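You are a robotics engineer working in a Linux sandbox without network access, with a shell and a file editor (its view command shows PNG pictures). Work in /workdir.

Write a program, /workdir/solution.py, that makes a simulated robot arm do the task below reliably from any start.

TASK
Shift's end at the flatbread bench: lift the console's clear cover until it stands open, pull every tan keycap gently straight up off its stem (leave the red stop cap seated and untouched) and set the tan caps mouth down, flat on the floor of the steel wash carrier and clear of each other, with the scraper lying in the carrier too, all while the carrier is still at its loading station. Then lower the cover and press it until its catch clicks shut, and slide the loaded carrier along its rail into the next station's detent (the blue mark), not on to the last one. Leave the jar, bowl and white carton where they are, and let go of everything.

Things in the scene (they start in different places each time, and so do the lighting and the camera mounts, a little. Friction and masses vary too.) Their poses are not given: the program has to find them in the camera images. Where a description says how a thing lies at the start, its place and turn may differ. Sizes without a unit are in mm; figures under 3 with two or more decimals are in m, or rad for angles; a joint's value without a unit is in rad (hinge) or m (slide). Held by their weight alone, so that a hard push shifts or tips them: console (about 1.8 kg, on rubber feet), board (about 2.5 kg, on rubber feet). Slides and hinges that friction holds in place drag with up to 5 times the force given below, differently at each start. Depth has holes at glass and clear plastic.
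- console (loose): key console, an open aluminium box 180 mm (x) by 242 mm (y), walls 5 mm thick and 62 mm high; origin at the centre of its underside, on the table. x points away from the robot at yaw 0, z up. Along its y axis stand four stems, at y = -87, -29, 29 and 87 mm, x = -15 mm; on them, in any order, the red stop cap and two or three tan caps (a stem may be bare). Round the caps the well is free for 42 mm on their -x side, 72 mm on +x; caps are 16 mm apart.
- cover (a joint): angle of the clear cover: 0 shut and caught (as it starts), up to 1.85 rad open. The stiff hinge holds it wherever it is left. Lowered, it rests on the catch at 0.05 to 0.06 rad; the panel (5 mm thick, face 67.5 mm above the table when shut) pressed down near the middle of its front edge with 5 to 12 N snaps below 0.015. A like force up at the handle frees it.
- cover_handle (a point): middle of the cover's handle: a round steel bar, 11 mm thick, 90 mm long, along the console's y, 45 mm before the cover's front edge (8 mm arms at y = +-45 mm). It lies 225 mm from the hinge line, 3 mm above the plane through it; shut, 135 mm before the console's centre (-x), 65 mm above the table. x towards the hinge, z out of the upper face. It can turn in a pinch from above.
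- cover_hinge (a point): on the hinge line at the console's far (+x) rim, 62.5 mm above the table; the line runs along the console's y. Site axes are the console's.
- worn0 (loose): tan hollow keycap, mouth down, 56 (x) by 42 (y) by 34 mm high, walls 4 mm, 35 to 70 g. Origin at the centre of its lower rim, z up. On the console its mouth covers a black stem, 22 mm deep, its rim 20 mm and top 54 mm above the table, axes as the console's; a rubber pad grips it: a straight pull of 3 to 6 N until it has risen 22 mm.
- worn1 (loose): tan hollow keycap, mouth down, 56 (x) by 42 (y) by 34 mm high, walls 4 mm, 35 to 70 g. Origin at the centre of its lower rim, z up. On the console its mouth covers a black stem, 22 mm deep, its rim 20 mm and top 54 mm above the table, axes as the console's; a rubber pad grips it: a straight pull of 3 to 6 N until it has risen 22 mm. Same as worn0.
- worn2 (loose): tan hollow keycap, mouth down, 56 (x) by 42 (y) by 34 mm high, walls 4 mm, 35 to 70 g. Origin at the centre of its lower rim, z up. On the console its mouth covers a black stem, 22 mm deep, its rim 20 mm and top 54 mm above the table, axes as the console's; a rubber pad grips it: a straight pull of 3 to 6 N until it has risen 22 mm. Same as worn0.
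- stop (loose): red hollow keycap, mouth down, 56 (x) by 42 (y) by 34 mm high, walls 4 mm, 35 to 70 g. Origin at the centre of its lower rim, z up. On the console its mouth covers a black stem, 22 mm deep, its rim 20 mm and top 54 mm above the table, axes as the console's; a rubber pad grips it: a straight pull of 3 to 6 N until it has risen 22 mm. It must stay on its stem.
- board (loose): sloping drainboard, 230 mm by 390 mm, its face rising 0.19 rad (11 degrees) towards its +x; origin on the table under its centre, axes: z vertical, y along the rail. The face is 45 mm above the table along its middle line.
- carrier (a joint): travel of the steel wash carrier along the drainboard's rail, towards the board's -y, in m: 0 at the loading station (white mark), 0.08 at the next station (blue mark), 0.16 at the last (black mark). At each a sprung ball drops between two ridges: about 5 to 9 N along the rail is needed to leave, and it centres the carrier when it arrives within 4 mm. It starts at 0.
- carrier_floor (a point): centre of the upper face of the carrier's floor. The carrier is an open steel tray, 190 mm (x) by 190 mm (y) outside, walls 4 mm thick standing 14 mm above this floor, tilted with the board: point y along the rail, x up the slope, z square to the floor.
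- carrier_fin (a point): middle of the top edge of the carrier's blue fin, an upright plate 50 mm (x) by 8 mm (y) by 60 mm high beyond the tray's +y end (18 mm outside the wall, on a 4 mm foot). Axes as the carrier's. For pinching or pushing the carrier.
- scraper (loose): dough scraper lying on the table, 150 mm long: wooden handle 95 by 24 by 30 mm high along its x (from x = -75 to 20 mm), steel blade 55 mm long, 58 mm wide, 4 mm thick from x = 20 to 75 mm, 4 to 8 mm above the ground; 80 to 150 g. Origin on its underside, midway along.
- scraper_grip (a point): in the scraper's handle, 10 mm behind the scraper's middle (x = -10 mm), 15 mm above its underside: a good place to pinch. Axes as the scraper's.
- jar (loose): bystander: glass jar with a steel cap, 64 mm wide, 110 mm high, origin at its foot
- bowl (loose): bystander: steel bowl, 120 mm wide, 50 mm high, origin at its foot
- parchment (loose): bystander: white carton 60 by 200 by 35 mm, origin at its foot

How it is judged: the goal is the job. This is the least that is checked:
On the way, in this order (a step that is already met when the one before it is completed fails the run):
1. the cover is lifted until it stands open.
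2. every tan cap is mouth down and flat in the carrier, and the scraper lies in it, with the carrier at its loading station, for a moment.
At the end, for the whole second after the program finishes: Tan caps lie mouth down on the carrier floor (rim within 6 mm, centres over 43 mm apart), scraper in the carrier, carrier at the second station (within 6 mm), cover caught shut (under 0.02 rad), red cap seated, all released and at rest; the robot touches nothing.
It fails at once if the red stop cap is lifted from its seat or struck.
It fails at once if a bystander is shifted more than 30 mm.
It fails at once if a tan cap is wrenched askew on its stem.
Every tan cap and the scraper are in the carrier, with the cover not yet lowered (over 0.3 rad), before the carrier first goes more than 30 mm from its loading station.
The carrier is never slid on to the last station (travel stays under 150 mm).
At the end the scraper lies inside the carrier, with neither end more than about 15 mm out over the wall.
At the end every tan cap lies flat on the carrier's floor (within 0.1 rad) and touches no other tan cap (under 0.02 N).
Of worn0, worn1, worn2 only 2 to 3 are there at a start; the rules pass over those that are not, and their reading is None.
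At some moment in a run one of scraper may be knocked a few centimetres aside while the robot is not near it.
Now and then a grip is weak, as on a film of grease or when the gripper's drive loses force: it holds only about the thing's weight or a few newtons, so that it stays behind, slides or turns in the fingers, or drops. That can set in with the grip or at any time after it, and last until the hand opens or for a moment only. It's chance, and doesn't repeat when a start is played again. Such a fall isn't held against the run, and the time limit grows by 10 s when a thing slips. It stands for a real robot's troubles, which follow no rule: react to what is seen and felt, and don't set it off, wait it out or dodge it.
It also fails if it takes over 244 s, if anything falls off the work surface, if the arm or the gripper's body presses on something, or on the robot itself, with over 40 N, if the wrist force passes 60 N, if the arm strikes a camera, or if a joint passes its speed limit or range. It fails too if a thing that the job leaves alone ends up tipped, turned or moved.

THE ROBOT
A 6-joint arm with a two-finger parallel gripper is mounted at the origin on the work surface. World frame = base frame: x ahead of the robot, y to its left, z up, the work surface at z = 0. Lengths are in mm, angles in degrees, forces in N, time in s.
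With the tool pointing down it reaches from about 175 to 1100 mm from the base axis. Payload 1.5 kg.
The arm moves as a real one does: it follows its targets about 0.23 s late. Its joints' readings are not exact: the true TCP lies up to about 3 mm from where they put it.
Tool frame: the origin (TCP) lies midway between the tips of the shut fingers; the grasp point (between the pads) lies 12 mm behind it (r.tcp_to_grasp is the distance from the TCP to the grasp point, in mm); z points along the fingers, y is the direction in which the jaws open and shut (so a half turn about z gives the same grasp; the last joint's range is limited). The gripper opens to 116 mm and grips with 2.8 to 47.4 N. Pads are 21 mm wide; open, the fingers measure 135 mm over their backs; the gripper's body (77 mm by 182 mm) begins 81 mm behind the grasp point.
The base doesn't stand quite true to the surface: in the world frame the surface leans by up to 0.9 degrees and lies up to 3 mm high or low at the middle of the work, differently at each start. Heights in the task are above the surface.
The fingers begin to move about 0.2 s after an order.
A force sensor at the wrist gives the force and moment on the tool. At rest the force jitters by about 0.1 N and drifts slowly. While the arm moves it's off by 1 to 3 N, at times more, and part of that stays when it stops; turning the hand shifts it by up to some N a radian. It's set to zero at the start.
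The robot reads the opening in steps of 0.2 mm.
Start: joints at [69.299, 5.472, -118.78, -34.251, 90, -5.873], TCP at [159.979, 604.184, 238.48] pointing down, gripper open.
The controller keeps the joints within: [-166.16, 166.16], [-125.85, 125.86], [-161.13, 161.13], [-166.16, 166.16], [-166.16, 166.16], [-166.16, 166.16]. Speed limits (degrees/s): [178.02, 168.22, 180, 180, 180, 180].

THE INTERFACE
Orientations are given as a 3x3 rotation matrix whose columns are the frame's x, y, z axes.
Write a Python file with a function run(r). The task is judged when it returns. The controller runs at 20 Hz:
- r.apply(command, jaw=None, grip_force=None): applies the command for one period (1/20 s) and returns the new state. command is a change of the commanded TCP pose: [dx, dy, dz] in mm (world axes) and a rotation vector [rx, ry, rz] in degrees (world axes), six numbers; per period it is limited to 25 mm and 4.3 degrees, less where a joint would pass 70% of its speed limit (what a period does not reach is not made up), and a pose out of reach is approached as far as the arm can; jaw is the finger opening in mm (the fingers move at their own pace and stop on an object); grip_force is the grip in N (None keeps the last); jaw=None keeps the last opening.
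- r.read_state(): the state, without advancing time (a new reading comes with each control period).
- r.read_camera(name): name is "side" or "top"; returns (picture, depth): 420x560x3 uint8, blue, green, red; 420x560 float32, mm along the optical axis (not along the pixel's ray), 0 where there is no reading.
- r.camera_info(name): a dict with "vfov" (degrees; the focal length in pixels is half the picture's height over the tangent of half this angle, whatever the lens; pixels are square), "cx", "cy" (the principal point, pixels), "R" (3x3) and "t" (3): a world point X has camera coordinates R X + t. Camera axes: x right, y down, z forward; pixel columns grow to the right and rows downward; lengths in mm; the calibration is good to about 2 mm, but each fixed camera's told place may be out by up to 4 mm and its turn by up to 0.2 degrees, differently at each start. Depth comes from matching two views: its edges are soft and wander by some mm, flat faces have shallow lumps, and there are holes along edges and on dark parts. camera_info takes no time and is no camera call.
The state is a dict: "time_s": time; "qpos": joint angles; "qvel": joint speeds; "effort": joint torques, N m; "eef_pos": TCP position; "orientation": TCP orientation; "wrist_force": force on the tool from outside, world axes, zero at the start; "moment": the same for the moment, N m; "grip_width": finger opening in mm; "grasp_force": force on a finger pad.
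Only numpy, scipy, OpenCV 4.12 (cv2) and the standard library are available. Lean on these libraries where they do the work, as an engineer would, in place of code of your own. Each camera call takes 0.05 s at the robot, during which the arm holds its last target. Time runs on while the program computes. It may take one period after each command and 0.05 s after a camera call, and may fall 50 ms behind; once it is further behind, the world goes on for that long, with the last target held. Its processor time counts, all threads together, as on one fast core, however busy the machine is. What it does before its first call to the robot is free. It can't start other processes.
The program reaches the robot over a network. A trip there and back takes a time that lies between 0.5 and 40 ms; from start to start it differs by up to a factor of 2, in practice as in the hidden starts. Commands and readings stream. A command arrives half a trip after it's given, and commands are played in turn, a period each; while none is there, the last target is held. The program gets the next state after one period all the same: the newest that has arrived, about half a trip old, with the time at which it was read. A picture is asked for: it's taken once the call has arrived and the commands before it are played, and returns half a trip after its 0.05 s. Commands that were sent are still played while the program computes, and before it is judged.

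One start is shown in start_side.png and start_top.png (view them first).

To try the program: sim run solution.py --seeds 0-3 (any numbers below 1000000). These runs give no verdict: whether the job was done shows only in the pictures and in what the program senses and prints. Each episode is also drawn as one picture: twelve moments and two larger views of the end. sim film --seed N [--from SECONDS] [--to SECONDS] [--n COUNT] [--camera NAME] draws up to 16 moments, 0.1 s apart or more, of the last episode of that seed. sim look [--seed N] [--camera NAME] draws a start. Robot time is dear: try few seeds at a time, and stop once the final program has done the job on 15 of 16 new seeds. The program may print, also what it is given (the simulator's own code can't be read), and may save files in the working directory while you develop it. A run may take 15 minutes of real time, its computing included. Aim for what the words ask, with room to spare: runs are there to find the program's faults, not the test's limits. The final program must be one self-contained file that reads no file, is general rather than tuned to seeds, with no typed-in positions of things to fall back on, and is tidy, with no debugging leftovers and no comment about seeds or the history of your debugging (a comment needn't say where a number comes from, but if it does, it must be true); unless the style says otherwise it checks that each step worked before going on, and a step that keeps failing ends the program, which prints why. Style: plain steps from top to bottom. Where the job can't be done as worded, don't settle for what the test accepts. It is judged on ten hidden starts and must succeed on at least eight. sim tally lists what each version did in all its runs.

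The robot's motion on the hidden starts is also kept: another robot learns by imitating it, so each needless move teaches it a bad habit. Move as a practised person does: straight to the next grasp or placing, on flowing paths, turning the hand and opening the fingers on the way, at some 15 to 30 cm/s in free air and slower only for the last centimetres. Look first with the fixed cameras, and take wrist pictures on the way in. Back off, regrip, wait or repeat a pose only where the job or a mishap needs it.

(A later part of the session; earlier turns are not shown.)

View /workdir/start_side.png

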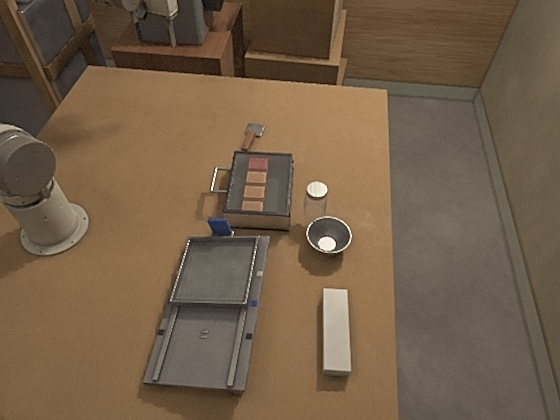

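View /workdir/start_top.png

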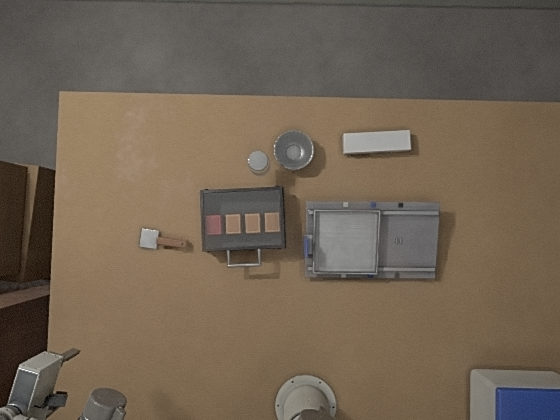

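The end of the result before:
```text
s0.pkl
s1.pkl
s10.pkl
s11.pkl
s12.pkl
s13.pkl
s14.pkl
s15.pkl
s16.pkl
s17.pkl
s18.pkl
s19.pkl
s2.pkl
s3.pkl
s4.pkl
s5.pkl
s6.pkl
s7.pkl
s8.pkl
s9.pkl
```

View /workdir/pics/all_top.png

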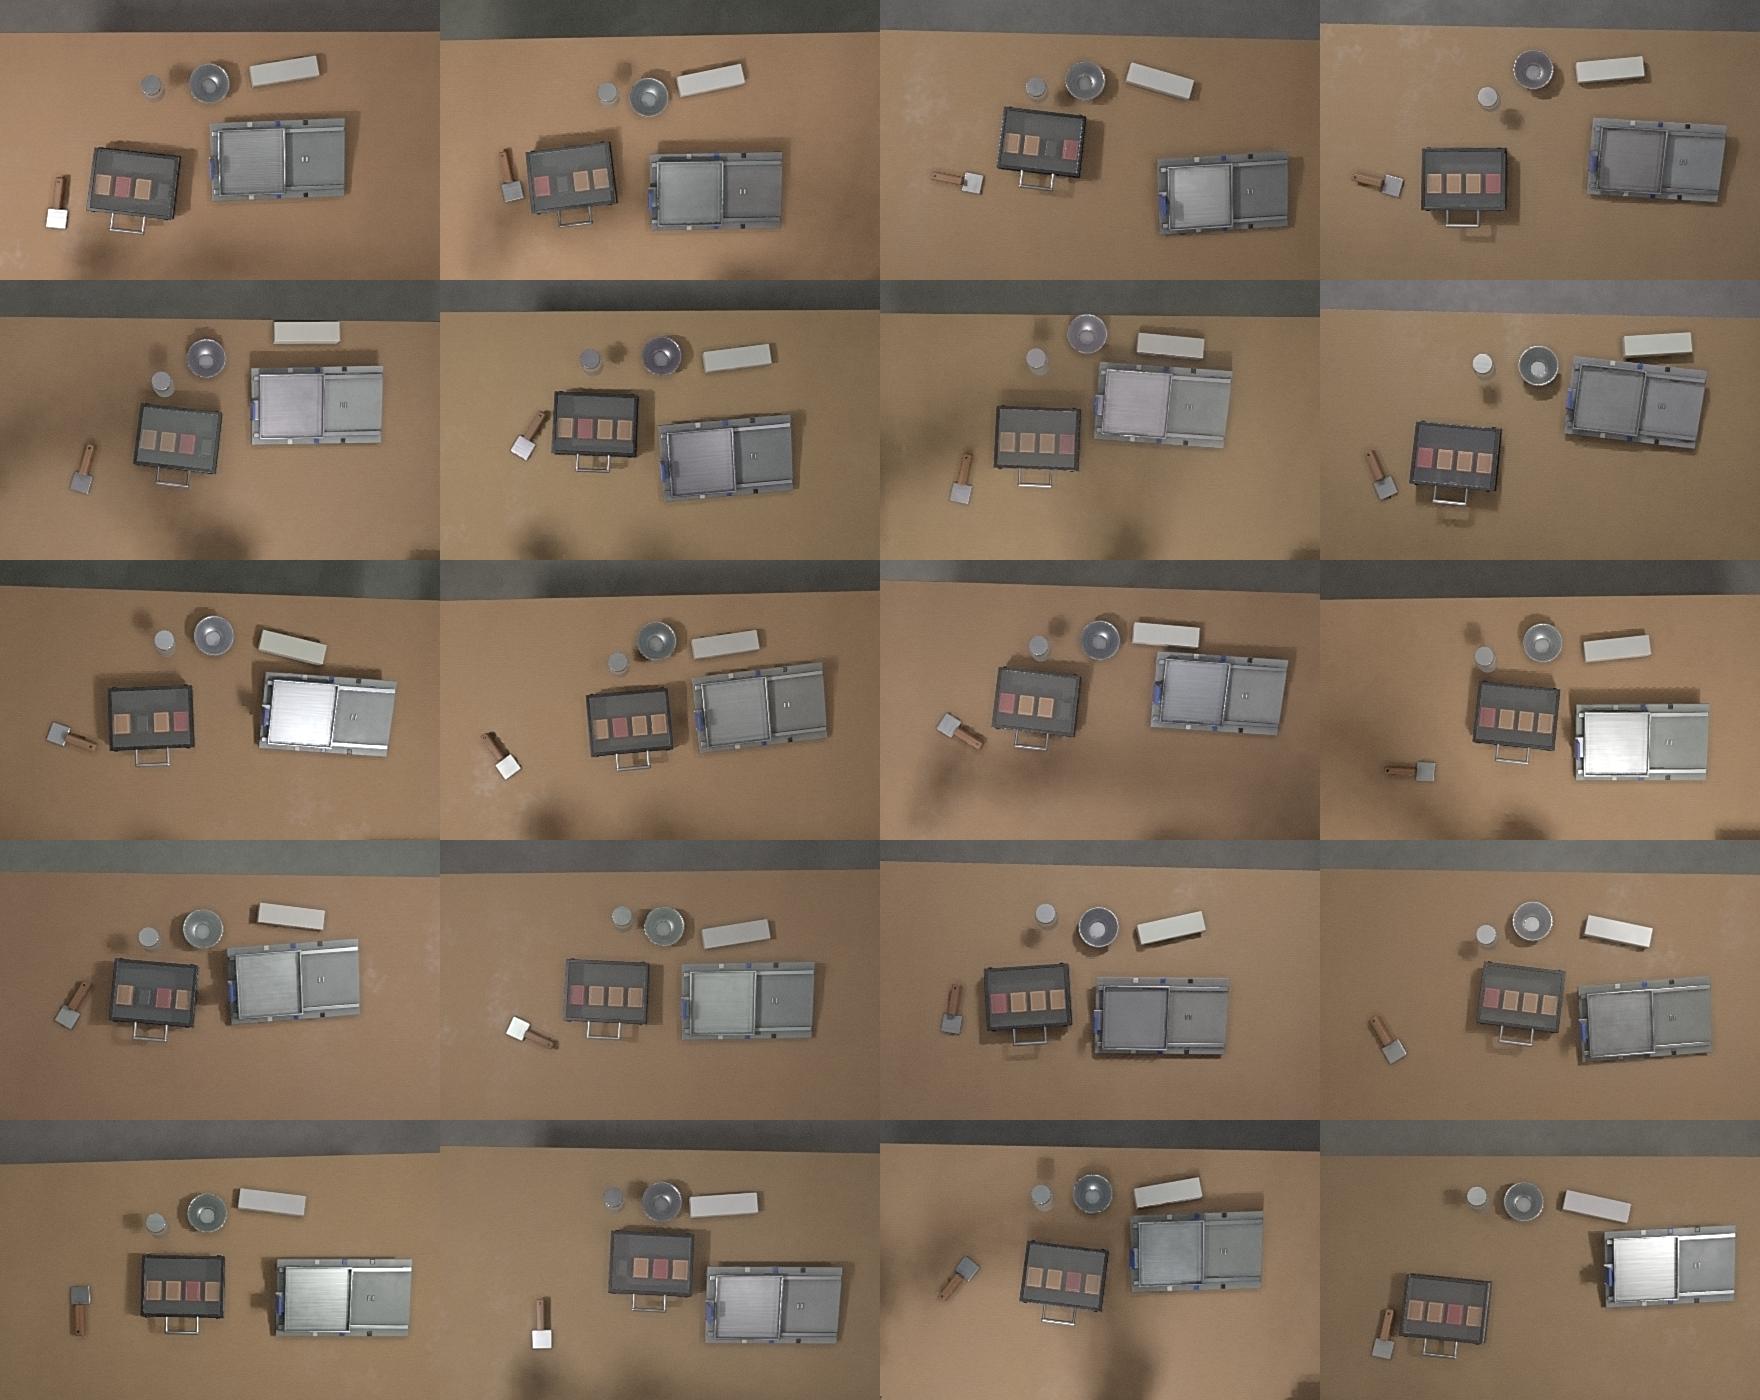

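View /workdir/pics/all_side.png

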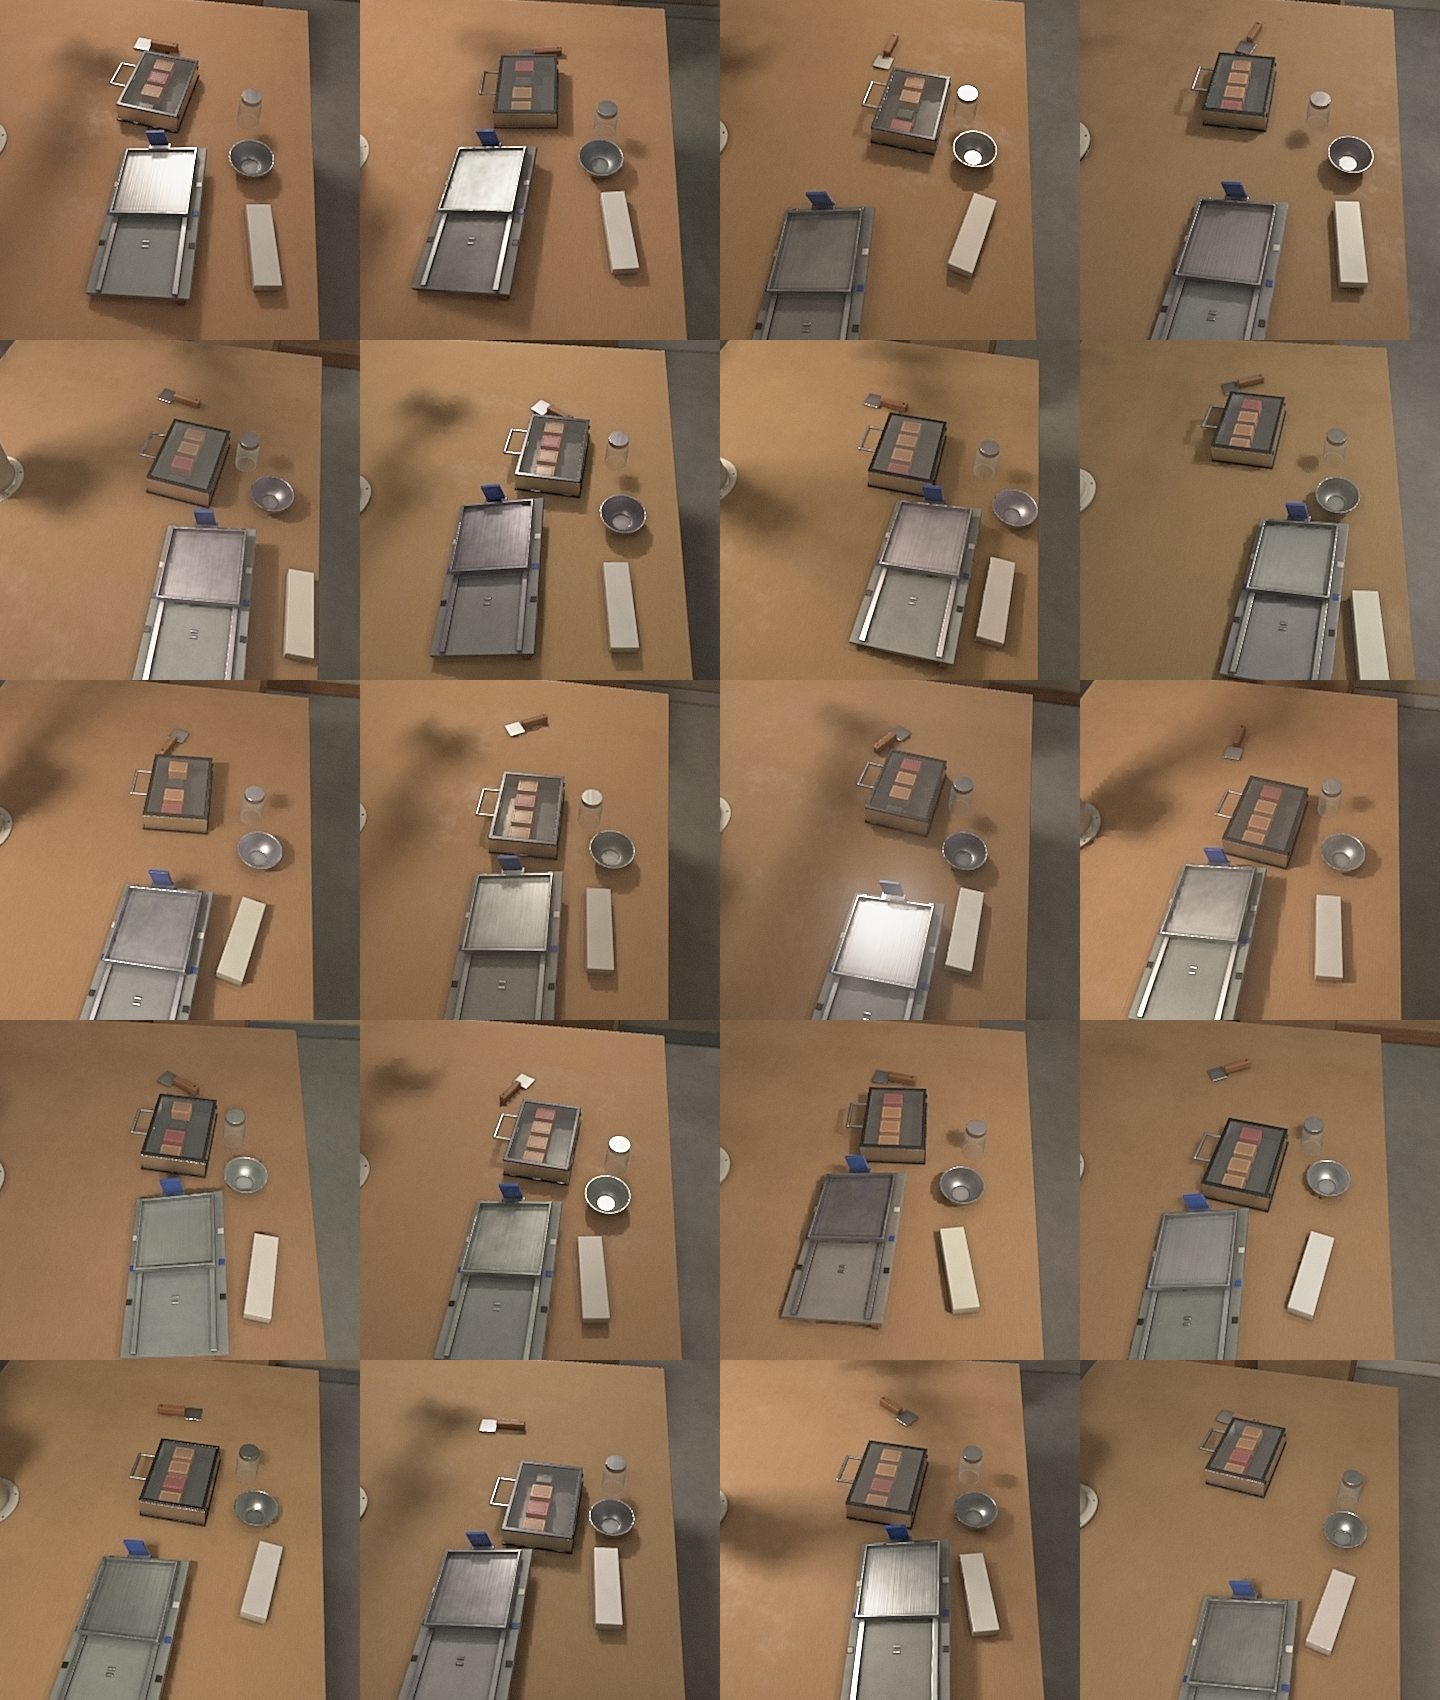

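```bash
cd /workdir; cat > v2.py <<'E'
import pickle,cv2,numpy as np,sys
def cloud(dep,info):
    f=210/np.tan(np.radians(info['vfov']/2))
    v,u=np.mgrid[:420,:560]
    P=np.dstack([(u-info['cx'])/f*dep,(v-info['cy'])/f*dep,dep])
    return (P-info['t'])@info['R']
s=int(sys.argv[1])
d=pickle.load(open(f"data/s{s}.pkl","rb"))
rows=[]
for c in ("top","side"):
    im,dep=d[c][0]; X=cloud(dep,d[c+"_info"])
    print(c, -d[c+"_info"]['R'].T@d[c+"_info"]['t'], 'frame diff', np.std((d[c][1][1]-dep)[(dep>0)&(d[c][1][1]>0)&(abs(X[...,2])<20)]), np.std(d[c][1][0].astype(float)-im))
    m=(dep>0)&(abs(X[...,2])<15)
    for k in range(4):
        A=np.c_[X[m][:,:2],np.ones(m.sum())]; p=np.linalg.lstsq(A,X[m][:,2],rcond=None)[0]
        h=X[...,2]-X[...,:2]@p[:2]-p[2]; m=(dep>0)&(abs(h)<6)
    print(p,h[m].std())
    a=cv2.applyColorMap(np.clip((h+10)*2.3,0,255).astype(np.uint8),cv2.COLORMAP_TURBO); a[dep==0]=0
    b=cv2.applyColorMap(np.clip((h+6)*21,0,255).astype(np.uint8),cv2.COLORMAP_TURBO); b[dep==0]=0
    rows.append(np.hstack([im,a,b]))
    if c=="top": cv2.imwrite("pics/z.png",cv2.resize(np.vstack([im[170:320,100:450],a[170:320,100:450]]),None,fx=5,fy=5,interpolation=cv2.INTER_CUBIC))
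cv2.imwrite("pics/d.png",np.vstack(rows))
E
python3 v2.py 1
```

View /workdir/pics/d.png

View /workdir/pics/z.png

```text
top [ 521.43879615   94.44874857 1252.42570036] frame diff 3.7765672 3.4184321249377865
[-1.38917462e-02  3.01043506e-03  7.75562548e+00] 2.5568524874724163
side [ 719.12103424 -617.4669264   980.83275076] frame diff 4.2401314 3.50750751011147
[-1.43063934e-02 -2.11848046e-03  7.80371796e+00] 2.3004839720110675
```

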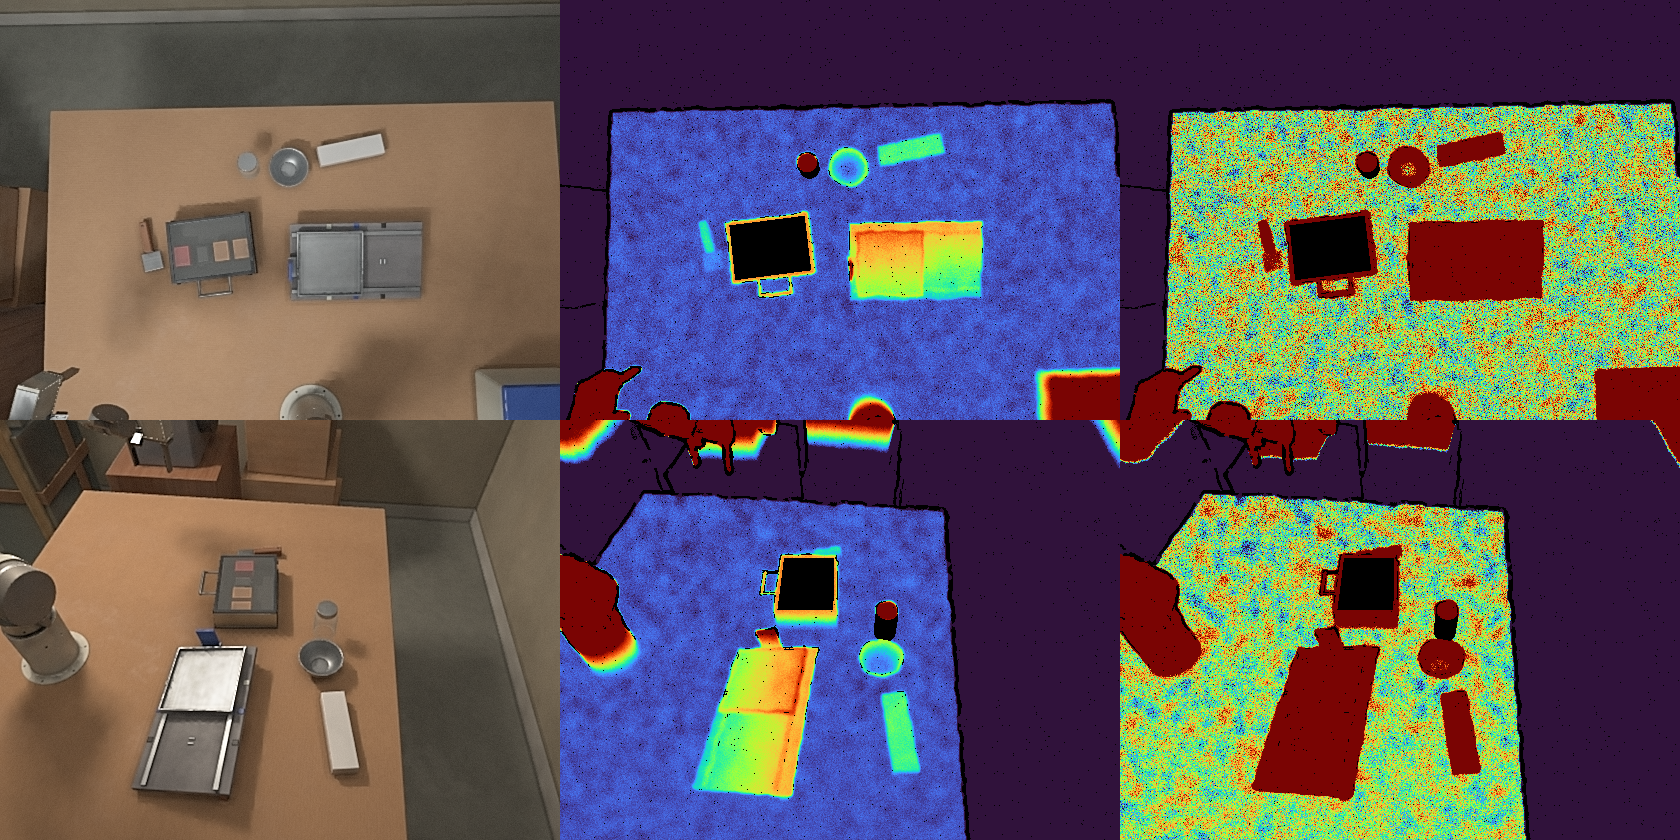

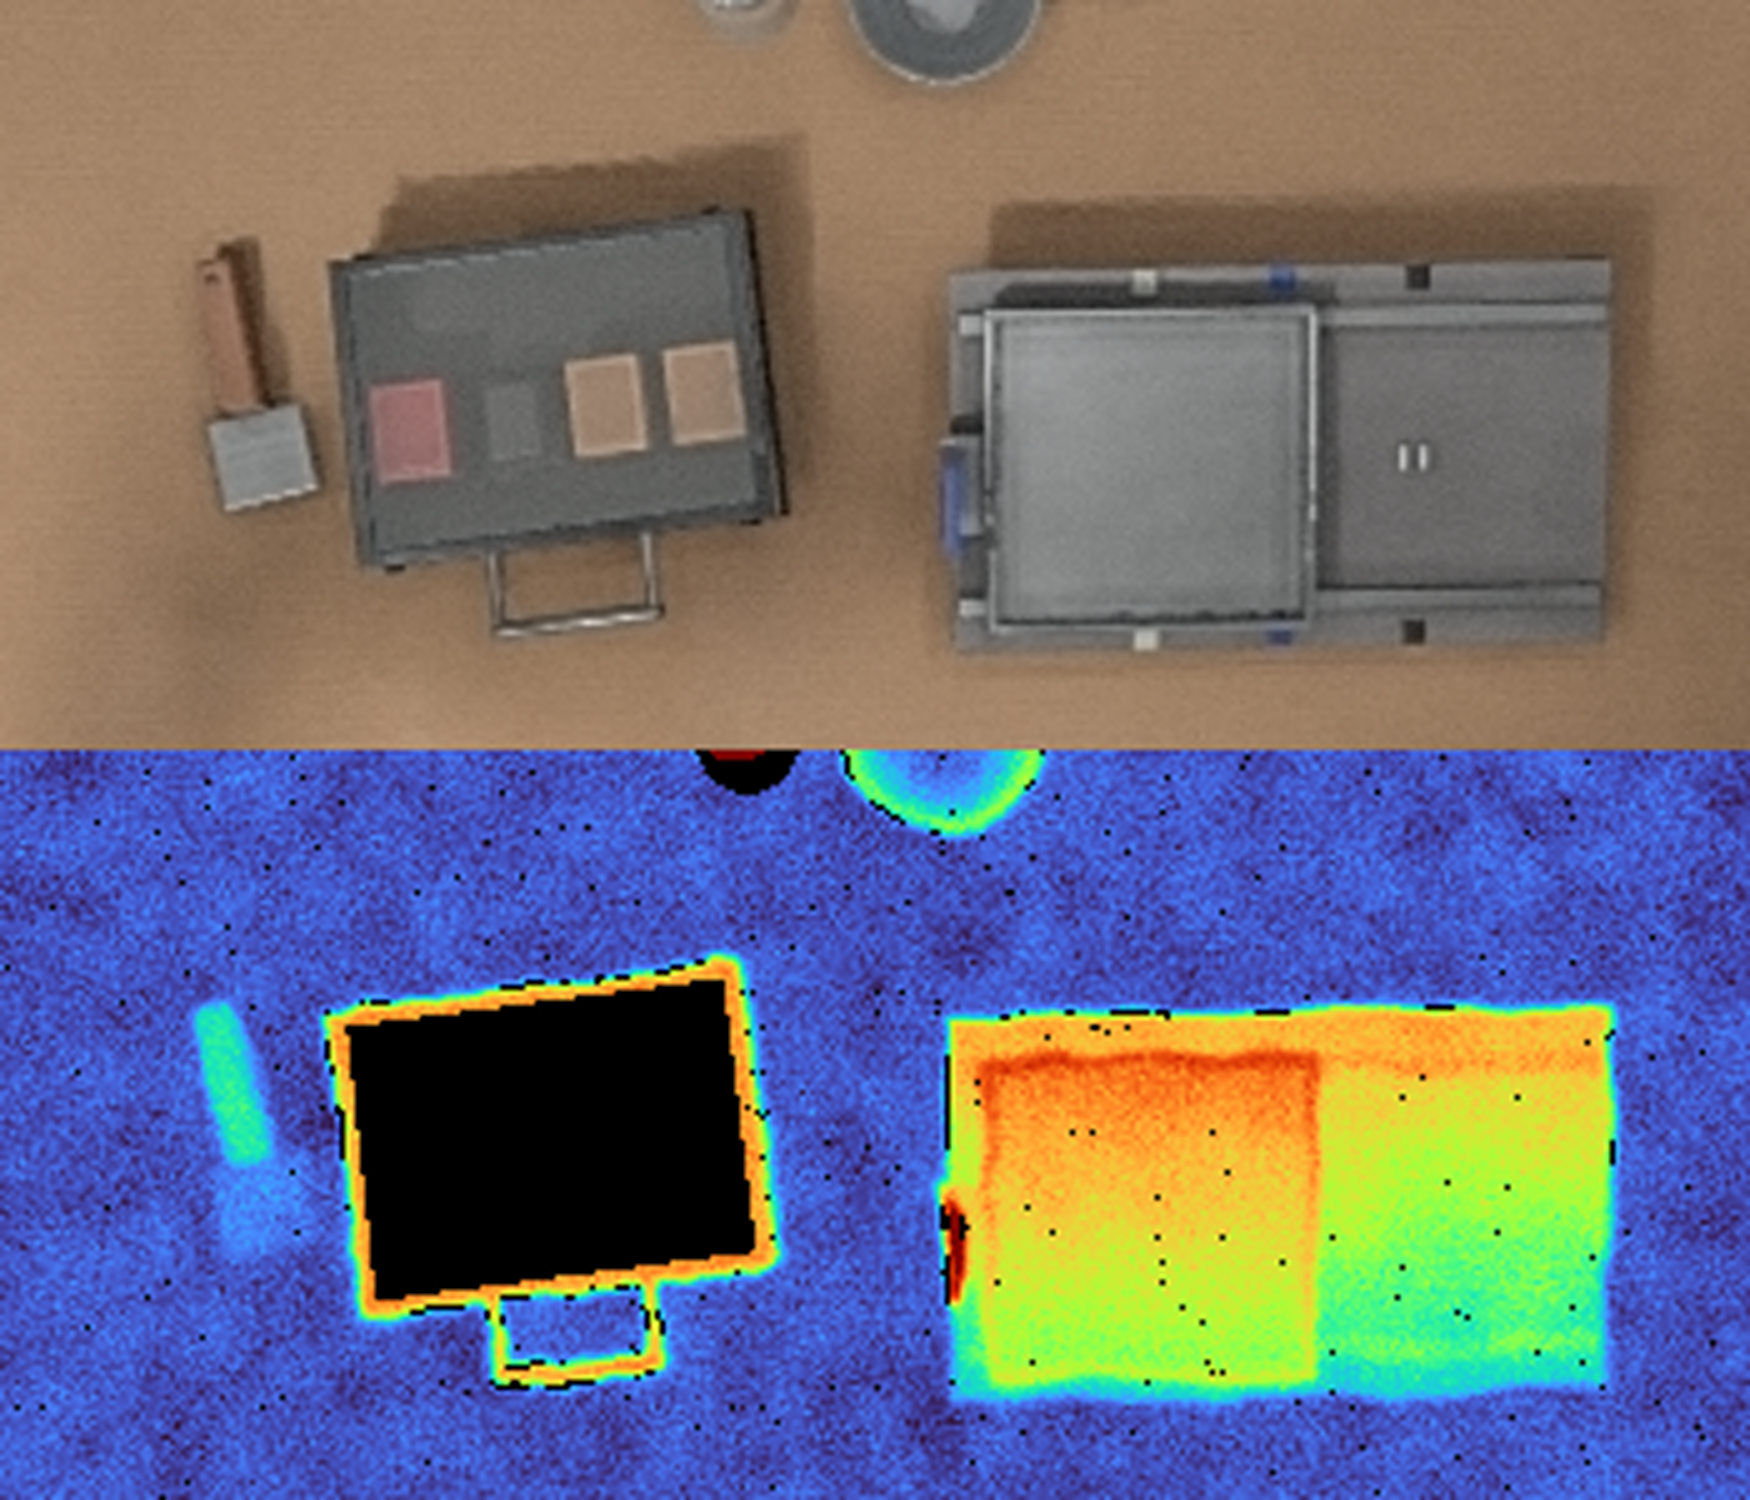

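```bash
cd /workdir; cat > p1.py <<'E'
import pickle,cv2,numpy as np,sys,time
from scipy.optimize import least_squares
np.set_printoptions(precision=2,suppress=True,linewidth=200)
def rot2(a): return np.array([[np.cos(a),-np.sin(a)],[np.sin(a),np.cos(a)]])
class Cam:
    def __init__(s,info,dep):
        f=210/np.tan(np.radians(info['vfov']/2)); s.f=f; s.info=info
        v,u=np.mgrid[:420,:560]
        rays=np.dstack([(u-info['cx'])/f,(v-info['cy'])/f,np.ones(u.shape)])@info['R']
        eye=-info['R'].T@info['t']
        X=(eye+rays*dep[...,None])[dep>0]
        X=X[(abs(X[:,2])<25)&(X[:,0]>150)&(X[:,0]<900)&(abs(X[:,1])<600)]
        m=np.ones(len(X),bool); A=np.c_[X[:,:2],np.ones(len(X))]
        for tol in (10,6,6):
            p=np.linalg.lstsq(A[m],X[m,2],rcond=None)[0]; m=abs(X[:,2]-A@p)<tol
        s.p=p
        n=np.array([-p[0],-p[1],1]); n/=np.linalg.norm(n); x=np.cross([0,1,0],n); x/=np.linalg.norm(x)
        s.Rt=np.c_[x,np.cross(n,x),n]
        s.eye=(eye-[0,0,p[2]])@s.Rt; s.rays=rays@s.Rt
    def cloud(s,dep): return s.eye+s.rays*dep[...,None]
    def at(s,h): return s.eye+s.rays*((h-s.eye[2])/s.rays[...,2])[...,None]
    def pix(s,P):
        W=P@s.Rt.T+[0,0,s.p[2]]; C=W@s.info['R'].T+s.info['t']
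        return C[...,:2]/C[...,2:]*s.f+[s.info['cx'],s.info['cy']]
def fitrect(P):
    (cx,cy),(w,h),a=cv2.minAreaRect(P.astype(np.float32)); a=np.radians(a)
    while a>np.pi/4: a-=np.pi/2; w,h=h,w
    def res(q):
        L=(P-q[:2])@rot2(q[2]); return (abs(L)-q[3:]/2).max(1)
    return least_squares(res,[cx,cy,a,w,h],loss='soft_l1',x_scale=[1,1,.01,1,1]).x
def outline(m):
    c=max(cv2.findContours(m.astype(np.uint8),cv2.RETR_EXTERNAL,cv2.CHAIN_APPROX_NONE)[0],key=len)[:,0]; return c[:,1],c[:,0]
if __name__=="__main__":
  acc=[];acc2=[];acc3=[];acc4=[]
  for sd in range(20):
    d=pickle.load(open(f"data/s{sd}.pkl","rb")); out={}
    for c in ("top","side"):
        im,dep=d[c][0]; cam=Cam(d[c+"_info"],dep)
        G=cam.at(67.5)
        hole=(dep==0)&(G[...,0]>200)&(G[...,0]<900)&(abs(G[...,1])<600)
        hole=cv2.morphologyEx(hole.astype(np.uint8),cv2.MORPH_OPEN,np.ones((5,5)))
        n,lab,st,_=cv2.connectedComponentsWithStats(hole); m=lab==1+st[1:,4].argmax()
        q=fitrect(G[outline(m)][:,:2]); out[c]=q
        print(sd,c,q*[1,1,57.3,1,1],cam.p*[1000,1000,1],cam.p@[500,100,1],end=' ')
        if c=="top":
            X=cam.cloud(dep); 
            hi=cv2.morphologyEx(((X[...,2]>14)&(X[...,2]<150)&(dep>0)&(G[...,0]<q[0]+400)).astype(np.uint8),cv2.MORPH_CLOSE,np.ones((2,2)))
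            # rectified console
            gx,gy=np.mgrid[130:-170:-1,160:-160:-1]
            P=np.dstack([np.dstack([gx,gy])@rot2(q[2]).T+q[:2],np.full(gx.shape,54.)])
            uv=cam.pix(P).astype(np.float32); acc.append(cv2.remap(im,uv,None,cv2.INTER_CUBIC))
            P[...,2]=65
            uv=cam.pix(P).astype(np.float32); acc2.append(cv2.remap(im,uv,None,cv2.INTER_CUBIC))
        print()
    print('   diff',(out['top']-out['side'])[:3]*[1,1,57.3])
  a=np.hstack([np.mean(acc,0),np.mean(acc2,0)]).astype(np.uint8); a=cv2.resize(a,None,fx=3,fy=3,interpolation=cv2.INTER_CUBIC)
  for y in (-87,-29,29,87):
    cv2.rectangle(a,(3*(160-y-21)+1,3*(130+15-28)+1),(3*(160-y+21)+1,3*(130+15+28)+1),(0,255,0))
  cv2.rectangle(a,(960+3*(160-121)+1,3*40+1),(960+3*281+1,3*220+1),(0,255,0)); cv2.line(a,(960+300,3*265+1),(960+660,3*265+1),(0,255,0))
  cv2.imwrite("pics/z.png",a)
E
python3 p1.py
```

View /workdir/pics/z.png

```text
0 top [488.6  267.51  -6.73 157.05 218.67] [-0.66  9.57  4.36] 4.993513810931519 
0 side [483.13 269.04  -6.43 156.96 216.31] [-3.8   9.82  0.02] -0.8952212018205928 
   diff [ 5.47 -1.53 -0.3 ]
1 top [503.8  292.63   6.17 157.   218.44] [-13.76   3.17   7.82] 1.2545195455001137 
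1 side [509.08 282.53   6.26 156.66 215.66] [-14.33  -1.94   7.91] 0.5528013096464779 
   diff [-5.28 10.1  -0.1 ]
2 top [607.21 188.83  -5.6  157.14 218.93] [ 4.97 10.09 -2.89] 0.605120910479616 
2 side [607.1  192.48  -5.42 157.2  216.88] [ 6.47 11.22 -9.49] -5.135836491345383 
   diff [ 0.12 -3.65 -0.18]
3 top [472.82 266.42   1.45 157.46 219.75] [ 14.58   2.23 -10.09] -2.577583303926664 
3 side [475.73 265.74   1.3  155.92 214.77] [ 14.86   0.16 -12.77] -5.3248685469044315 
   diff [-2.91  0.68  0.15]
4 top [561.43 158.71  -5.97 156.76 218.52] [-10.32  -3.02   9.99] 4.522995317200564 
4 side [562.23 157.63  -5.57 156.68 216.61] [-9.56 -1.15  8.16] 3.268329505894446 
   diff [-0.79  1.08 -0.4 ]
5 top [591.1  210.34  -3.29 157.67 219.91] [-0.33 13.25 -7.15] -5.989942042489813 
5 side [591.08 211.57  -2.76 157.36 217.28] [ 0.47 13.94 -4.96] -3.334969091696064 
   diff [ 0.03 -1.23 -0.52]
6 top [560.27 197.56  -1.56 157.37 219.35] [-9.96 -0.66  7.34] 2.292871999132214 
6 side [564.6  203.41  -1.8  157.37 216.91] [-8.36  0.97  3.46] -0.6270434646187386 
   diff [-4.33 -5.85  0.24]
7 top [498.56 284.82  -3.66 156.9  218.28] [ 8.61 11.34 -3.02] 2.4198487297283853 
7 side [498.42 285.3   -3.57 156.06 215.35] [ 7.35 11.53 -2.87] 1.9579129554946966 
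   diff [ 0.14 -0.48 -0.09]
8 top [552.81 210.82   3.92 157.06 218.88] [-5.77 -0.85  4.67] 1.7033092238317522 
8 side [552.21 206.62   4.   156.9  215.85] [-7.02 -3.9   2.89] -1.012290502428661 
   diff [ 0.6   4.21 -0.07]
9 top [553.73 113.98   3.58 156.83 218.77] [-9.6  -5.44  5.89] 0.5417589579615454 
9 side [546.16 113.32   4.11 156.76 216.41] [-12.23  -2.43   6.23] -0.1289706839824527 
   diff [ 7.56  0.66 -0.52]
10 top [579.84 201.18  -4.82 157.29 219.31] [-11.47   8.1    4.87] -0.05089923097280469 
10 side [577.47 210.16  -4.73 157.8  217.68] [-12.54   8.4    4.71] -0.7266460069860479 
   diff [ 2.37 -8.99 -0.1 ]
11 top [564.35 106.73  -6.27 157.01 218.54] [ 3.28 -5.71 -2.11] -1.040243236524073 
11 side [570.02 106.99  -6.35 157.3  217.23] [ 5.35 -3.95 -4.39] -2.114091758413224 
   diff [-5.67 -0.26  0.08]
12 top [573.86 212.1   -4.55 157.43 219.29] [11.67 -4.73 -7.87] -2.5060000385594927 
12 side [568.73 209.7   -4.08 156.73 216.05] [ 9.86 -7.76 -2.78] 1.3733858275663686 
   diff [ 5.13  2.4  -0.47]
13 top [574.21 186.42  -3.16 156.46 218.85] [-7.02  3.61  8.57] 5.418675353454249 
13 side [569.04 185.64  -3.09 156.95 216.24] [-12.07   4.     7.67] 2.0359337387871586 
   diff [ 5.17  0.78 -0.06]
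14 top [534.89 229.55   5.06 156.98 218.74] [ 6.9  -6.43 -0.19] 2.619242469415457 
14 side [537.31 224.4    5.04 156.82 215.74] [ 7.36 -7.09 -6.14] -3.166688829966759 
   diff [-2.42  5.15  0.02]
15 top [548.97  96.58  -6.   157.2  219.07] [ 0.36 13.08 -5.41] -3.924992377169269 
15 side [548.5   97.1   -6.25 157.24 217.47] [ 0.98 10.32 -8.32] -6.80179470577104 
   diff [ 0.47 -0.53  0.26]
16 top [545.1  145.9   -2.16 157.4  219.99] [-2.15 -8.29  2.97] 1.0672457304314833 
16 side [547.44 144.6   -1.86 156.98 216.27] [-0.22 -7.33  2.78] 1.9379740740106073 
   diff [-2.35  1.3  -0.3 ]
17 top [587.34  71.86  -1.82 157.13 218.76] [ 1.15 13.42 -1.73] 0.18178788340181873 
17 side [591.29  68.03  -1.71 157.79 217.63] [ 4.44  9.98 -6.19] -2.972809749529621 
   diff [-3.95  3.83 -0.11]
18 top [540.92 143.63  -5.57 157.14 218.95] [12.22  4.54 -9.33] -2.76792815291532 
18 side [540.52 146.76  -5.65 157.02 216.9 ] [12.74  5.4  -5.76] 1.1510799811289898 
   diff [ 0.4  -3.12  0.08]
19 top [475.02 294.42  -5.81 157.23 218.8 ] [ 8.68  8.91 -9.03] -3.800238870533012 
19 side [475.45 288.44  -5.81 156.1  215.41] [ 9.74  6.9  -4.99] 0.5705942043498338 
   diff [-0.43  5.98  0.  ]
```

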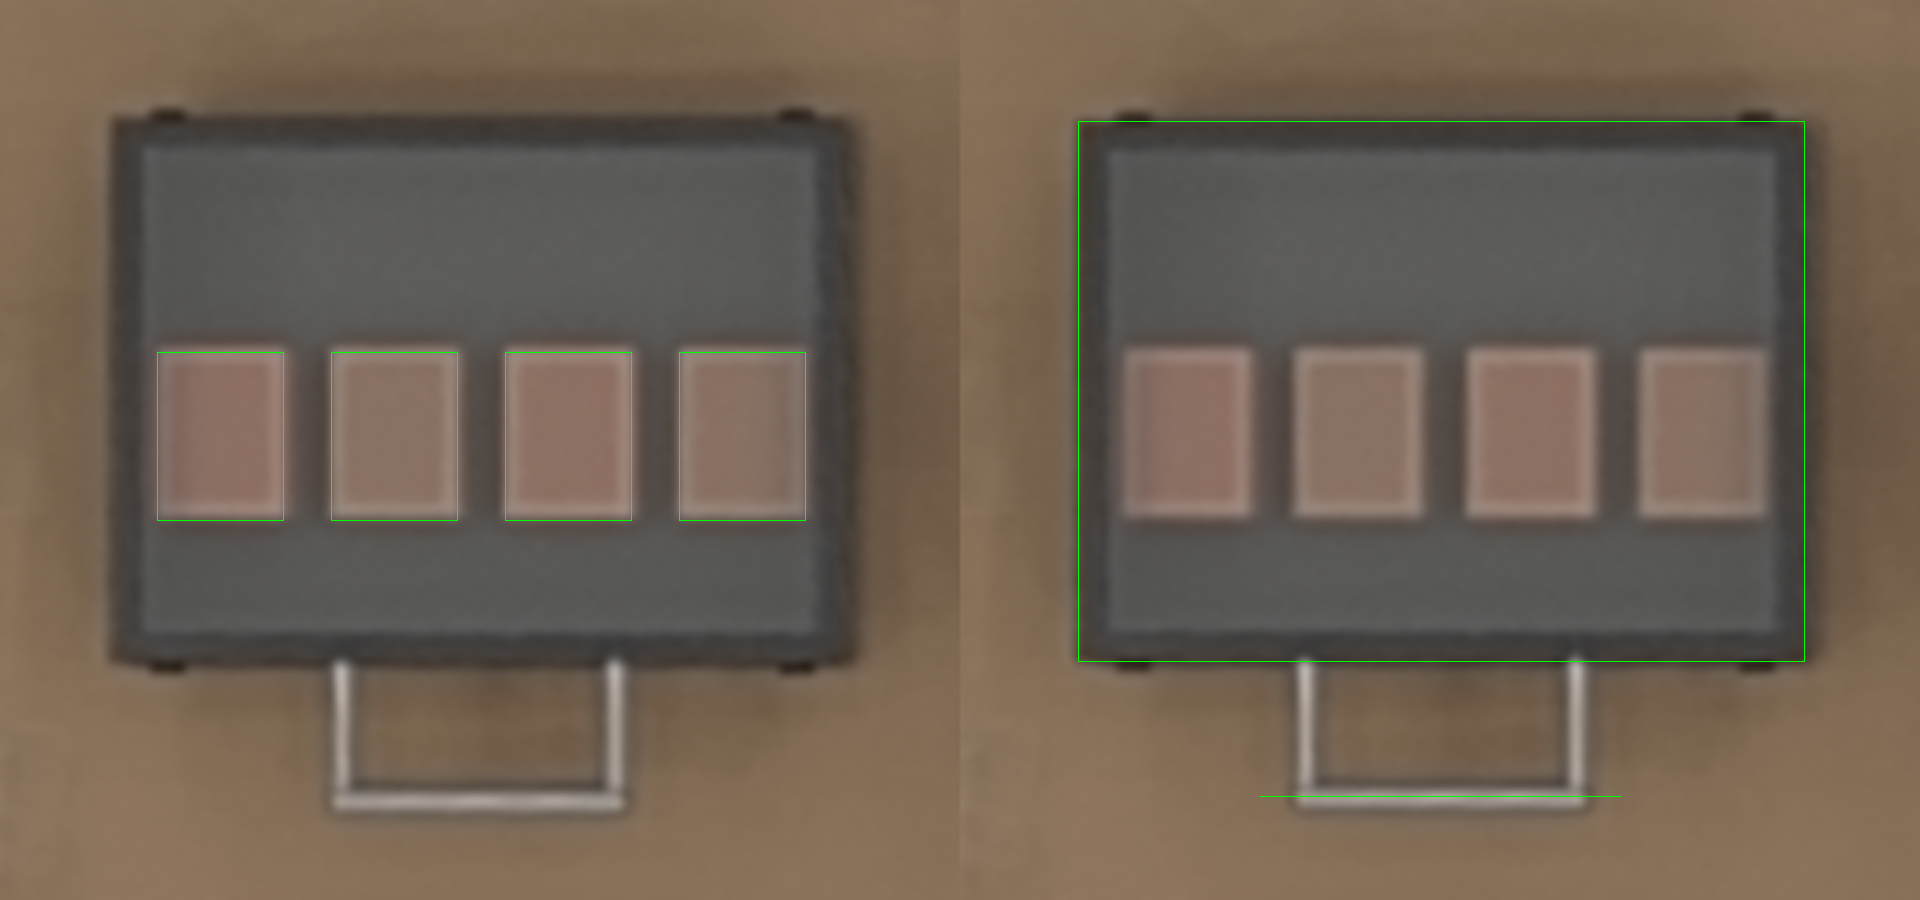

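```bash
cd /workdir; cat > p2.py <<'E'
from p1 import *
from scipy.interpolate import griddata
T=np.tan(.19)
acc=[];accH=[];accS=[]
for sd in range(20):
    d=pickle.load(open(f"data/s{sd}.pkl","rb"))
    im,dep=d['top'][0]; cam=Cam(d["top_info"],dep); X=cam.cloud(dep)
    ok=dep>0
    hi=ok&(X[...,2]>14)&(X[...,2]<150)&(X[...,0]>200)
    hi=cv2.morphologyEx(cv2.medianBlur(hi.astype(np.uint8),3),cv2.MORPH_OPEN,np.ones((25,25)))
    n,lab,st,_=cv2.connectedComponentsWithStats(hi); m=lab==1+st[1:,4].argmax()
    (cx,cy),(w,h),a=cv2.minAreaRect(X[m&ok][:,:2].astype(np.float32)); a=np.radians(a)
    while a>np.pi/4: a-=np.pi/2; w,h=h,w
    q=np.array([cx,cy,a]); q0=q.copy()
    for it in range(2):
        n=np.r_[-T*np.cos(q[2]),-T*np.sin(q[2]),1]; o=np.r_[q[:2],45]
        G=cam.eye+cam.rays*(((o-cam.eye)@n)/(cam.rays@n))[...,None]
        L=(G[...,:2]-q[:2])@rot2(q[2])
        m=(abs(L)<[130,210]).all(-1)&ok&(X[...,2]>0.6*G[...,2])
        m=cv2.morphologyEx(cv2.medianBlur(m.astype(np.uint8),3),cv2.MORPH_OPEN,np.ones((5,5)))
        f=fitrect(G[outline(m)][:,:2]); q=f[:3]
    print(sd,q0*[1,1,57.3],f*[1,1,57.3,1,1])
    Rb=np.eye(3); Rb[:2,:2]=rot2(q[2]); Rb=Rb@cv2.Rodrigues(np.array([0,-.19,0]))[0]
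    gx,gy=np.mgrid[130:-130:-1,230:-230:-1]
    P=np.dstack([gx,gy,0*gx])@Rb.T+o
    acc.append(cv2.remap(im,cam.pix(P).astype(np.float32),None,cv2.INTER_CUBIC))
    L=(X[ok]-o)@Rb; accH.append(L[(abs(L[:,0])<130)&(abs(L[:,1])<230)])
    im2,dep2=d['side'][0]; c2=Cam(d['side_info'],dep2); X2=c2.cloud(dep2)
    b=(im[...,0].astype(int)-im[...,2]>25)&ok; Lb=(X[b]-o)@Rb; Lb=Lb[(abs(Lb[:,0])<40)&(abs(Lb[:,1]-200)<40)]
    print('   floor',np.median(L[(abs(L[:,0])<70)&(abs(L[:,1]-80)<70),2]),'face',np.median(L[(abs(L[:,0])<60)&(abs(L[:,1]+130)<40),2]),'fin',np.median(Lb,0),Lb[:,2].max())
cv2.imwrite("pics/z.png",cv2.resize(np.mean(acc,0).astype(np.uint8),None,fx=3,fy=3,interpolation=cv2.INTER_CUBIC))
L=np.vstack(accH)
print([ (y,round(np.median(L[(abs(L[:,0])<20)&(abs(L[:,1]-y)<1),2]),1)) for y in list(range(-30,0,2))+list(range(160,214,2))])
print([ (x,round(np.median(L[(abs(L[:,1]-80)<60)&(abs(L[:,0]-x)<1),2]),1)) for x in list(range(-120,-76,2))+list(range(78,122,2))])
E
python3 p2.py | sed 's/np.float64//g'
```

View /workdir/pics/z.png

```text
0 [ 557.55 -155.1     1.72] [ 553.54 -152.13    1.93  223.72  388.24]
   floor 14.48839504483783 face 0.2497264873677923 fin [ -8.96 192.85  27.2 ] 66.2820873018245
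1 [ 457.24 -142.25   -0.92] [ 455.31 -134.29   -0.29  223.55  386.66]
   floor 14.508534210560661 face 0.0362477008138733 fin [-13.74 193.19  53.13] 66.34930982955495
2 [ 463.34 -358.24    4.06] [ 463.27 -355.      4.2   222.5   386.74]
   floor 14.493259467207812 face 0.3032768951360067 fin [ -9.59 194.85  59.63] 71.25654351654951
3 [ 545.39 -309.22   -2.05] [ 541.47 -303.1    -1.59  222.55  387.34]
   floor 14.484900172527231 face 0.4963312477034288 fin [ -9.41 197.3   59.99] 70.92407586319095
4 [ 673.7  -262.25    2.28] [ 665.32 -253.44    2.02  221.    387.35]
   floor 14.104768563321587 face 1.3311386254688602 fin [-10.98 192.98  54.77] 69.72063517570075
5 [ 486.31 -181.19    3.63] [ 484.74 -178.36    4.38  223.06  388.3 ]
   floor 14.654420670207287 face 0.7080334839681126 fin [-12.61 194.58  57.63] 68.98864132724226
6 [ 669.15 -176.15   -3.35] [ 662.72 -170.12   -3.62  221.62  387.71]
   floor 13.88786857767763 face 0.5247844377639179 fin [ -5.55 195.17  57.48] 69.11734107578017
7 [ 676.86 -241.99   -5.61] [ 669.83 -234.72   -5.32  219.64  385.89]
   floor 14.03016111853305 face 0.2119772120609217 fin [-11.51 192.39  55.16] 65.89120388047263
8 [ 578.59 -317.16   -2.86] [ 574.12 -309.57   -2.51  222.53  387.73]
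   floor 14.688526685965297 face 0.6653238600993678 fin [-10.8  192.03  61.07] 71.50760084651172
9 [ 589.98 -285.32    4.75] [ 585.4  -278.34    5.4   222.04  388.26]
   floor 14.515437767595515 face 0.2577485182975176 fin [-11.36 195.25  61.79] 71.54268924301253
10 [ 622.79 -351.81   -2.31] [ 617.68 -345.84   -2.13  221.34  388.  ]
   floor 14.110568331369109 face 0.4455800403758188 fin [-11.69 195.27  55.83] 70.4530156411866
11 [ 483.99 -267.26    0.9 ] [ 482.74 -263.54    0.14  221.09  388.77]
   floor 14.286112447819725 face 0.8590570488073501 fin [-11.52 195.27  58.87] 68.78094952725863
12 [ 609.64 -209.54    1.66] [ 608.75 -204.35    4.81  222.67  385.61]
   floor 13.781949883443236 face 0.3195461326123275 fin [ -8.81 194.17  52.38] 68.934421321775
13 [ 544.28 -237.22    0.59] [ 541.24 -232.46    0.56  222.51  386.78]
   floor 13.936086317783813 face 0.06771190257982268 fin [ -9.71 194.75  63.24] 69.20451696393616
14 [ 487.86 -171.61   -0.32] [ 486.25 -165.1     0.37  223.3   387.77]
   floor 14.226354481861968 face 0.1487806937529681 fin [-12.98 194.02  48.94] 62.30952154772787
15 [ 490.66 -281.91    4.32] [ 489.09 -275.1     5.42  222.57  388.61]
   floor 14.74829719414197 face 0.05020677947500318 fin [-11.39 196.16  57.58] 69.98437370812252
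16 [ 504.93 -328.33   -0.41] [ 500.96 -324.37   -1.26  222.52  388.71]
   floor 14.403531412185526 face 0.5303131285441822 fin [-11.47 194.28  53.96] 66.22138722758223
17 [ 473.78 -293.59    0.09] [ 471.31 -288.76    0.2   223.89  389.29]
   floor 14.757680356154674 face 0.16062409639806446 fin [-13.38 193.94  53.17] 69.15606672058468
18 [ 627.76 -254.25    2.89] [ 622.45 -249.16    2.94  222.62  387.  ]
   floor 14.918993721912454 face 0.33992175730733787 fin [-13.9  196.15  60.67] 70.8768577024556
19 [ 605.11 -377.44    3.12] [ 601.19 -373.63    3.13  223.5   385.93]
   floor 14.387028222267531 face -0.030322850303934095 fin [-12.38 194.14  57.93] 72.94112023541672
[(-30, (1.4)), (-28, (2.7)), (-26, (4.8)), (-24, (7.6)), (-22, (10.0)), (-20, (13.5)), (-18, (17.8)), (-16, (20.0)), (-14, (20.6)), (-12, (19.4)), (-10, (16.7)), (-8, (15.3)), (-6, (14.2)), (-4, (14.6)), (-2, (14.3)), (160, (14.6)), (162, (14.8)), (164, (15.5)), (166, (16.9)), (168, (18.6)), (170, (21.2)), (172, (22.1)), (174, (21.2)), (176, (19.6)), (178, (16.8)), (180, (15.3)), (182, (16.9)), (184, (17.4)), (186, (19.4)), (188, (21.5)), (190, (25.7)), (192, (19.2)), (194, (30.6)), (196, (28.6)), (198, (21.0)), (200, (14.5)), (202, (-41.9)), (204, (-44.8)), (206, (-46.2)), (208, (-45.7)), (210, (-45.6)), (212, (-46.0))]
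[(-120, (-13.4)), (-118, (-10.6)), (-116, (-6.4)), (-114, (-4.2)), (-112, (-1.8)), (-110, (0.0)), (-108, (1.7)), (-106, (3.4)), (-104, (5.3)), (-102, (8.5)), (-100, (12.0)), (-98, (16.2)), (-96, (19.1)), (-94, (20.1)), (-92, (19.6)), (-90, (18.1)), (-88, (16.2)), (-86, (14.9)), (-84, (14.6)), (-82, (14.6)), (-80, (14.4)), (-78, (14.3)), (78, (14.5)), (80, (14.3)), (82, (14.5)), (84, (15.3)), (86, (16.2)), (88, (18.3)), (90, (19.7)), (92, (18.9)), (94, (16.0)), (96, (9.1)), (98, (4.6)), (100, (1.5)), (102, (0.7)), (104, (0.4)), (106, (0.6)), (108, (-0.9)), (110, (-5.8)), (112, (-17.5)), (114, (-45.2)), (116, (-63.3)), (118, (-65.9)), (120, (-67.8))]
```

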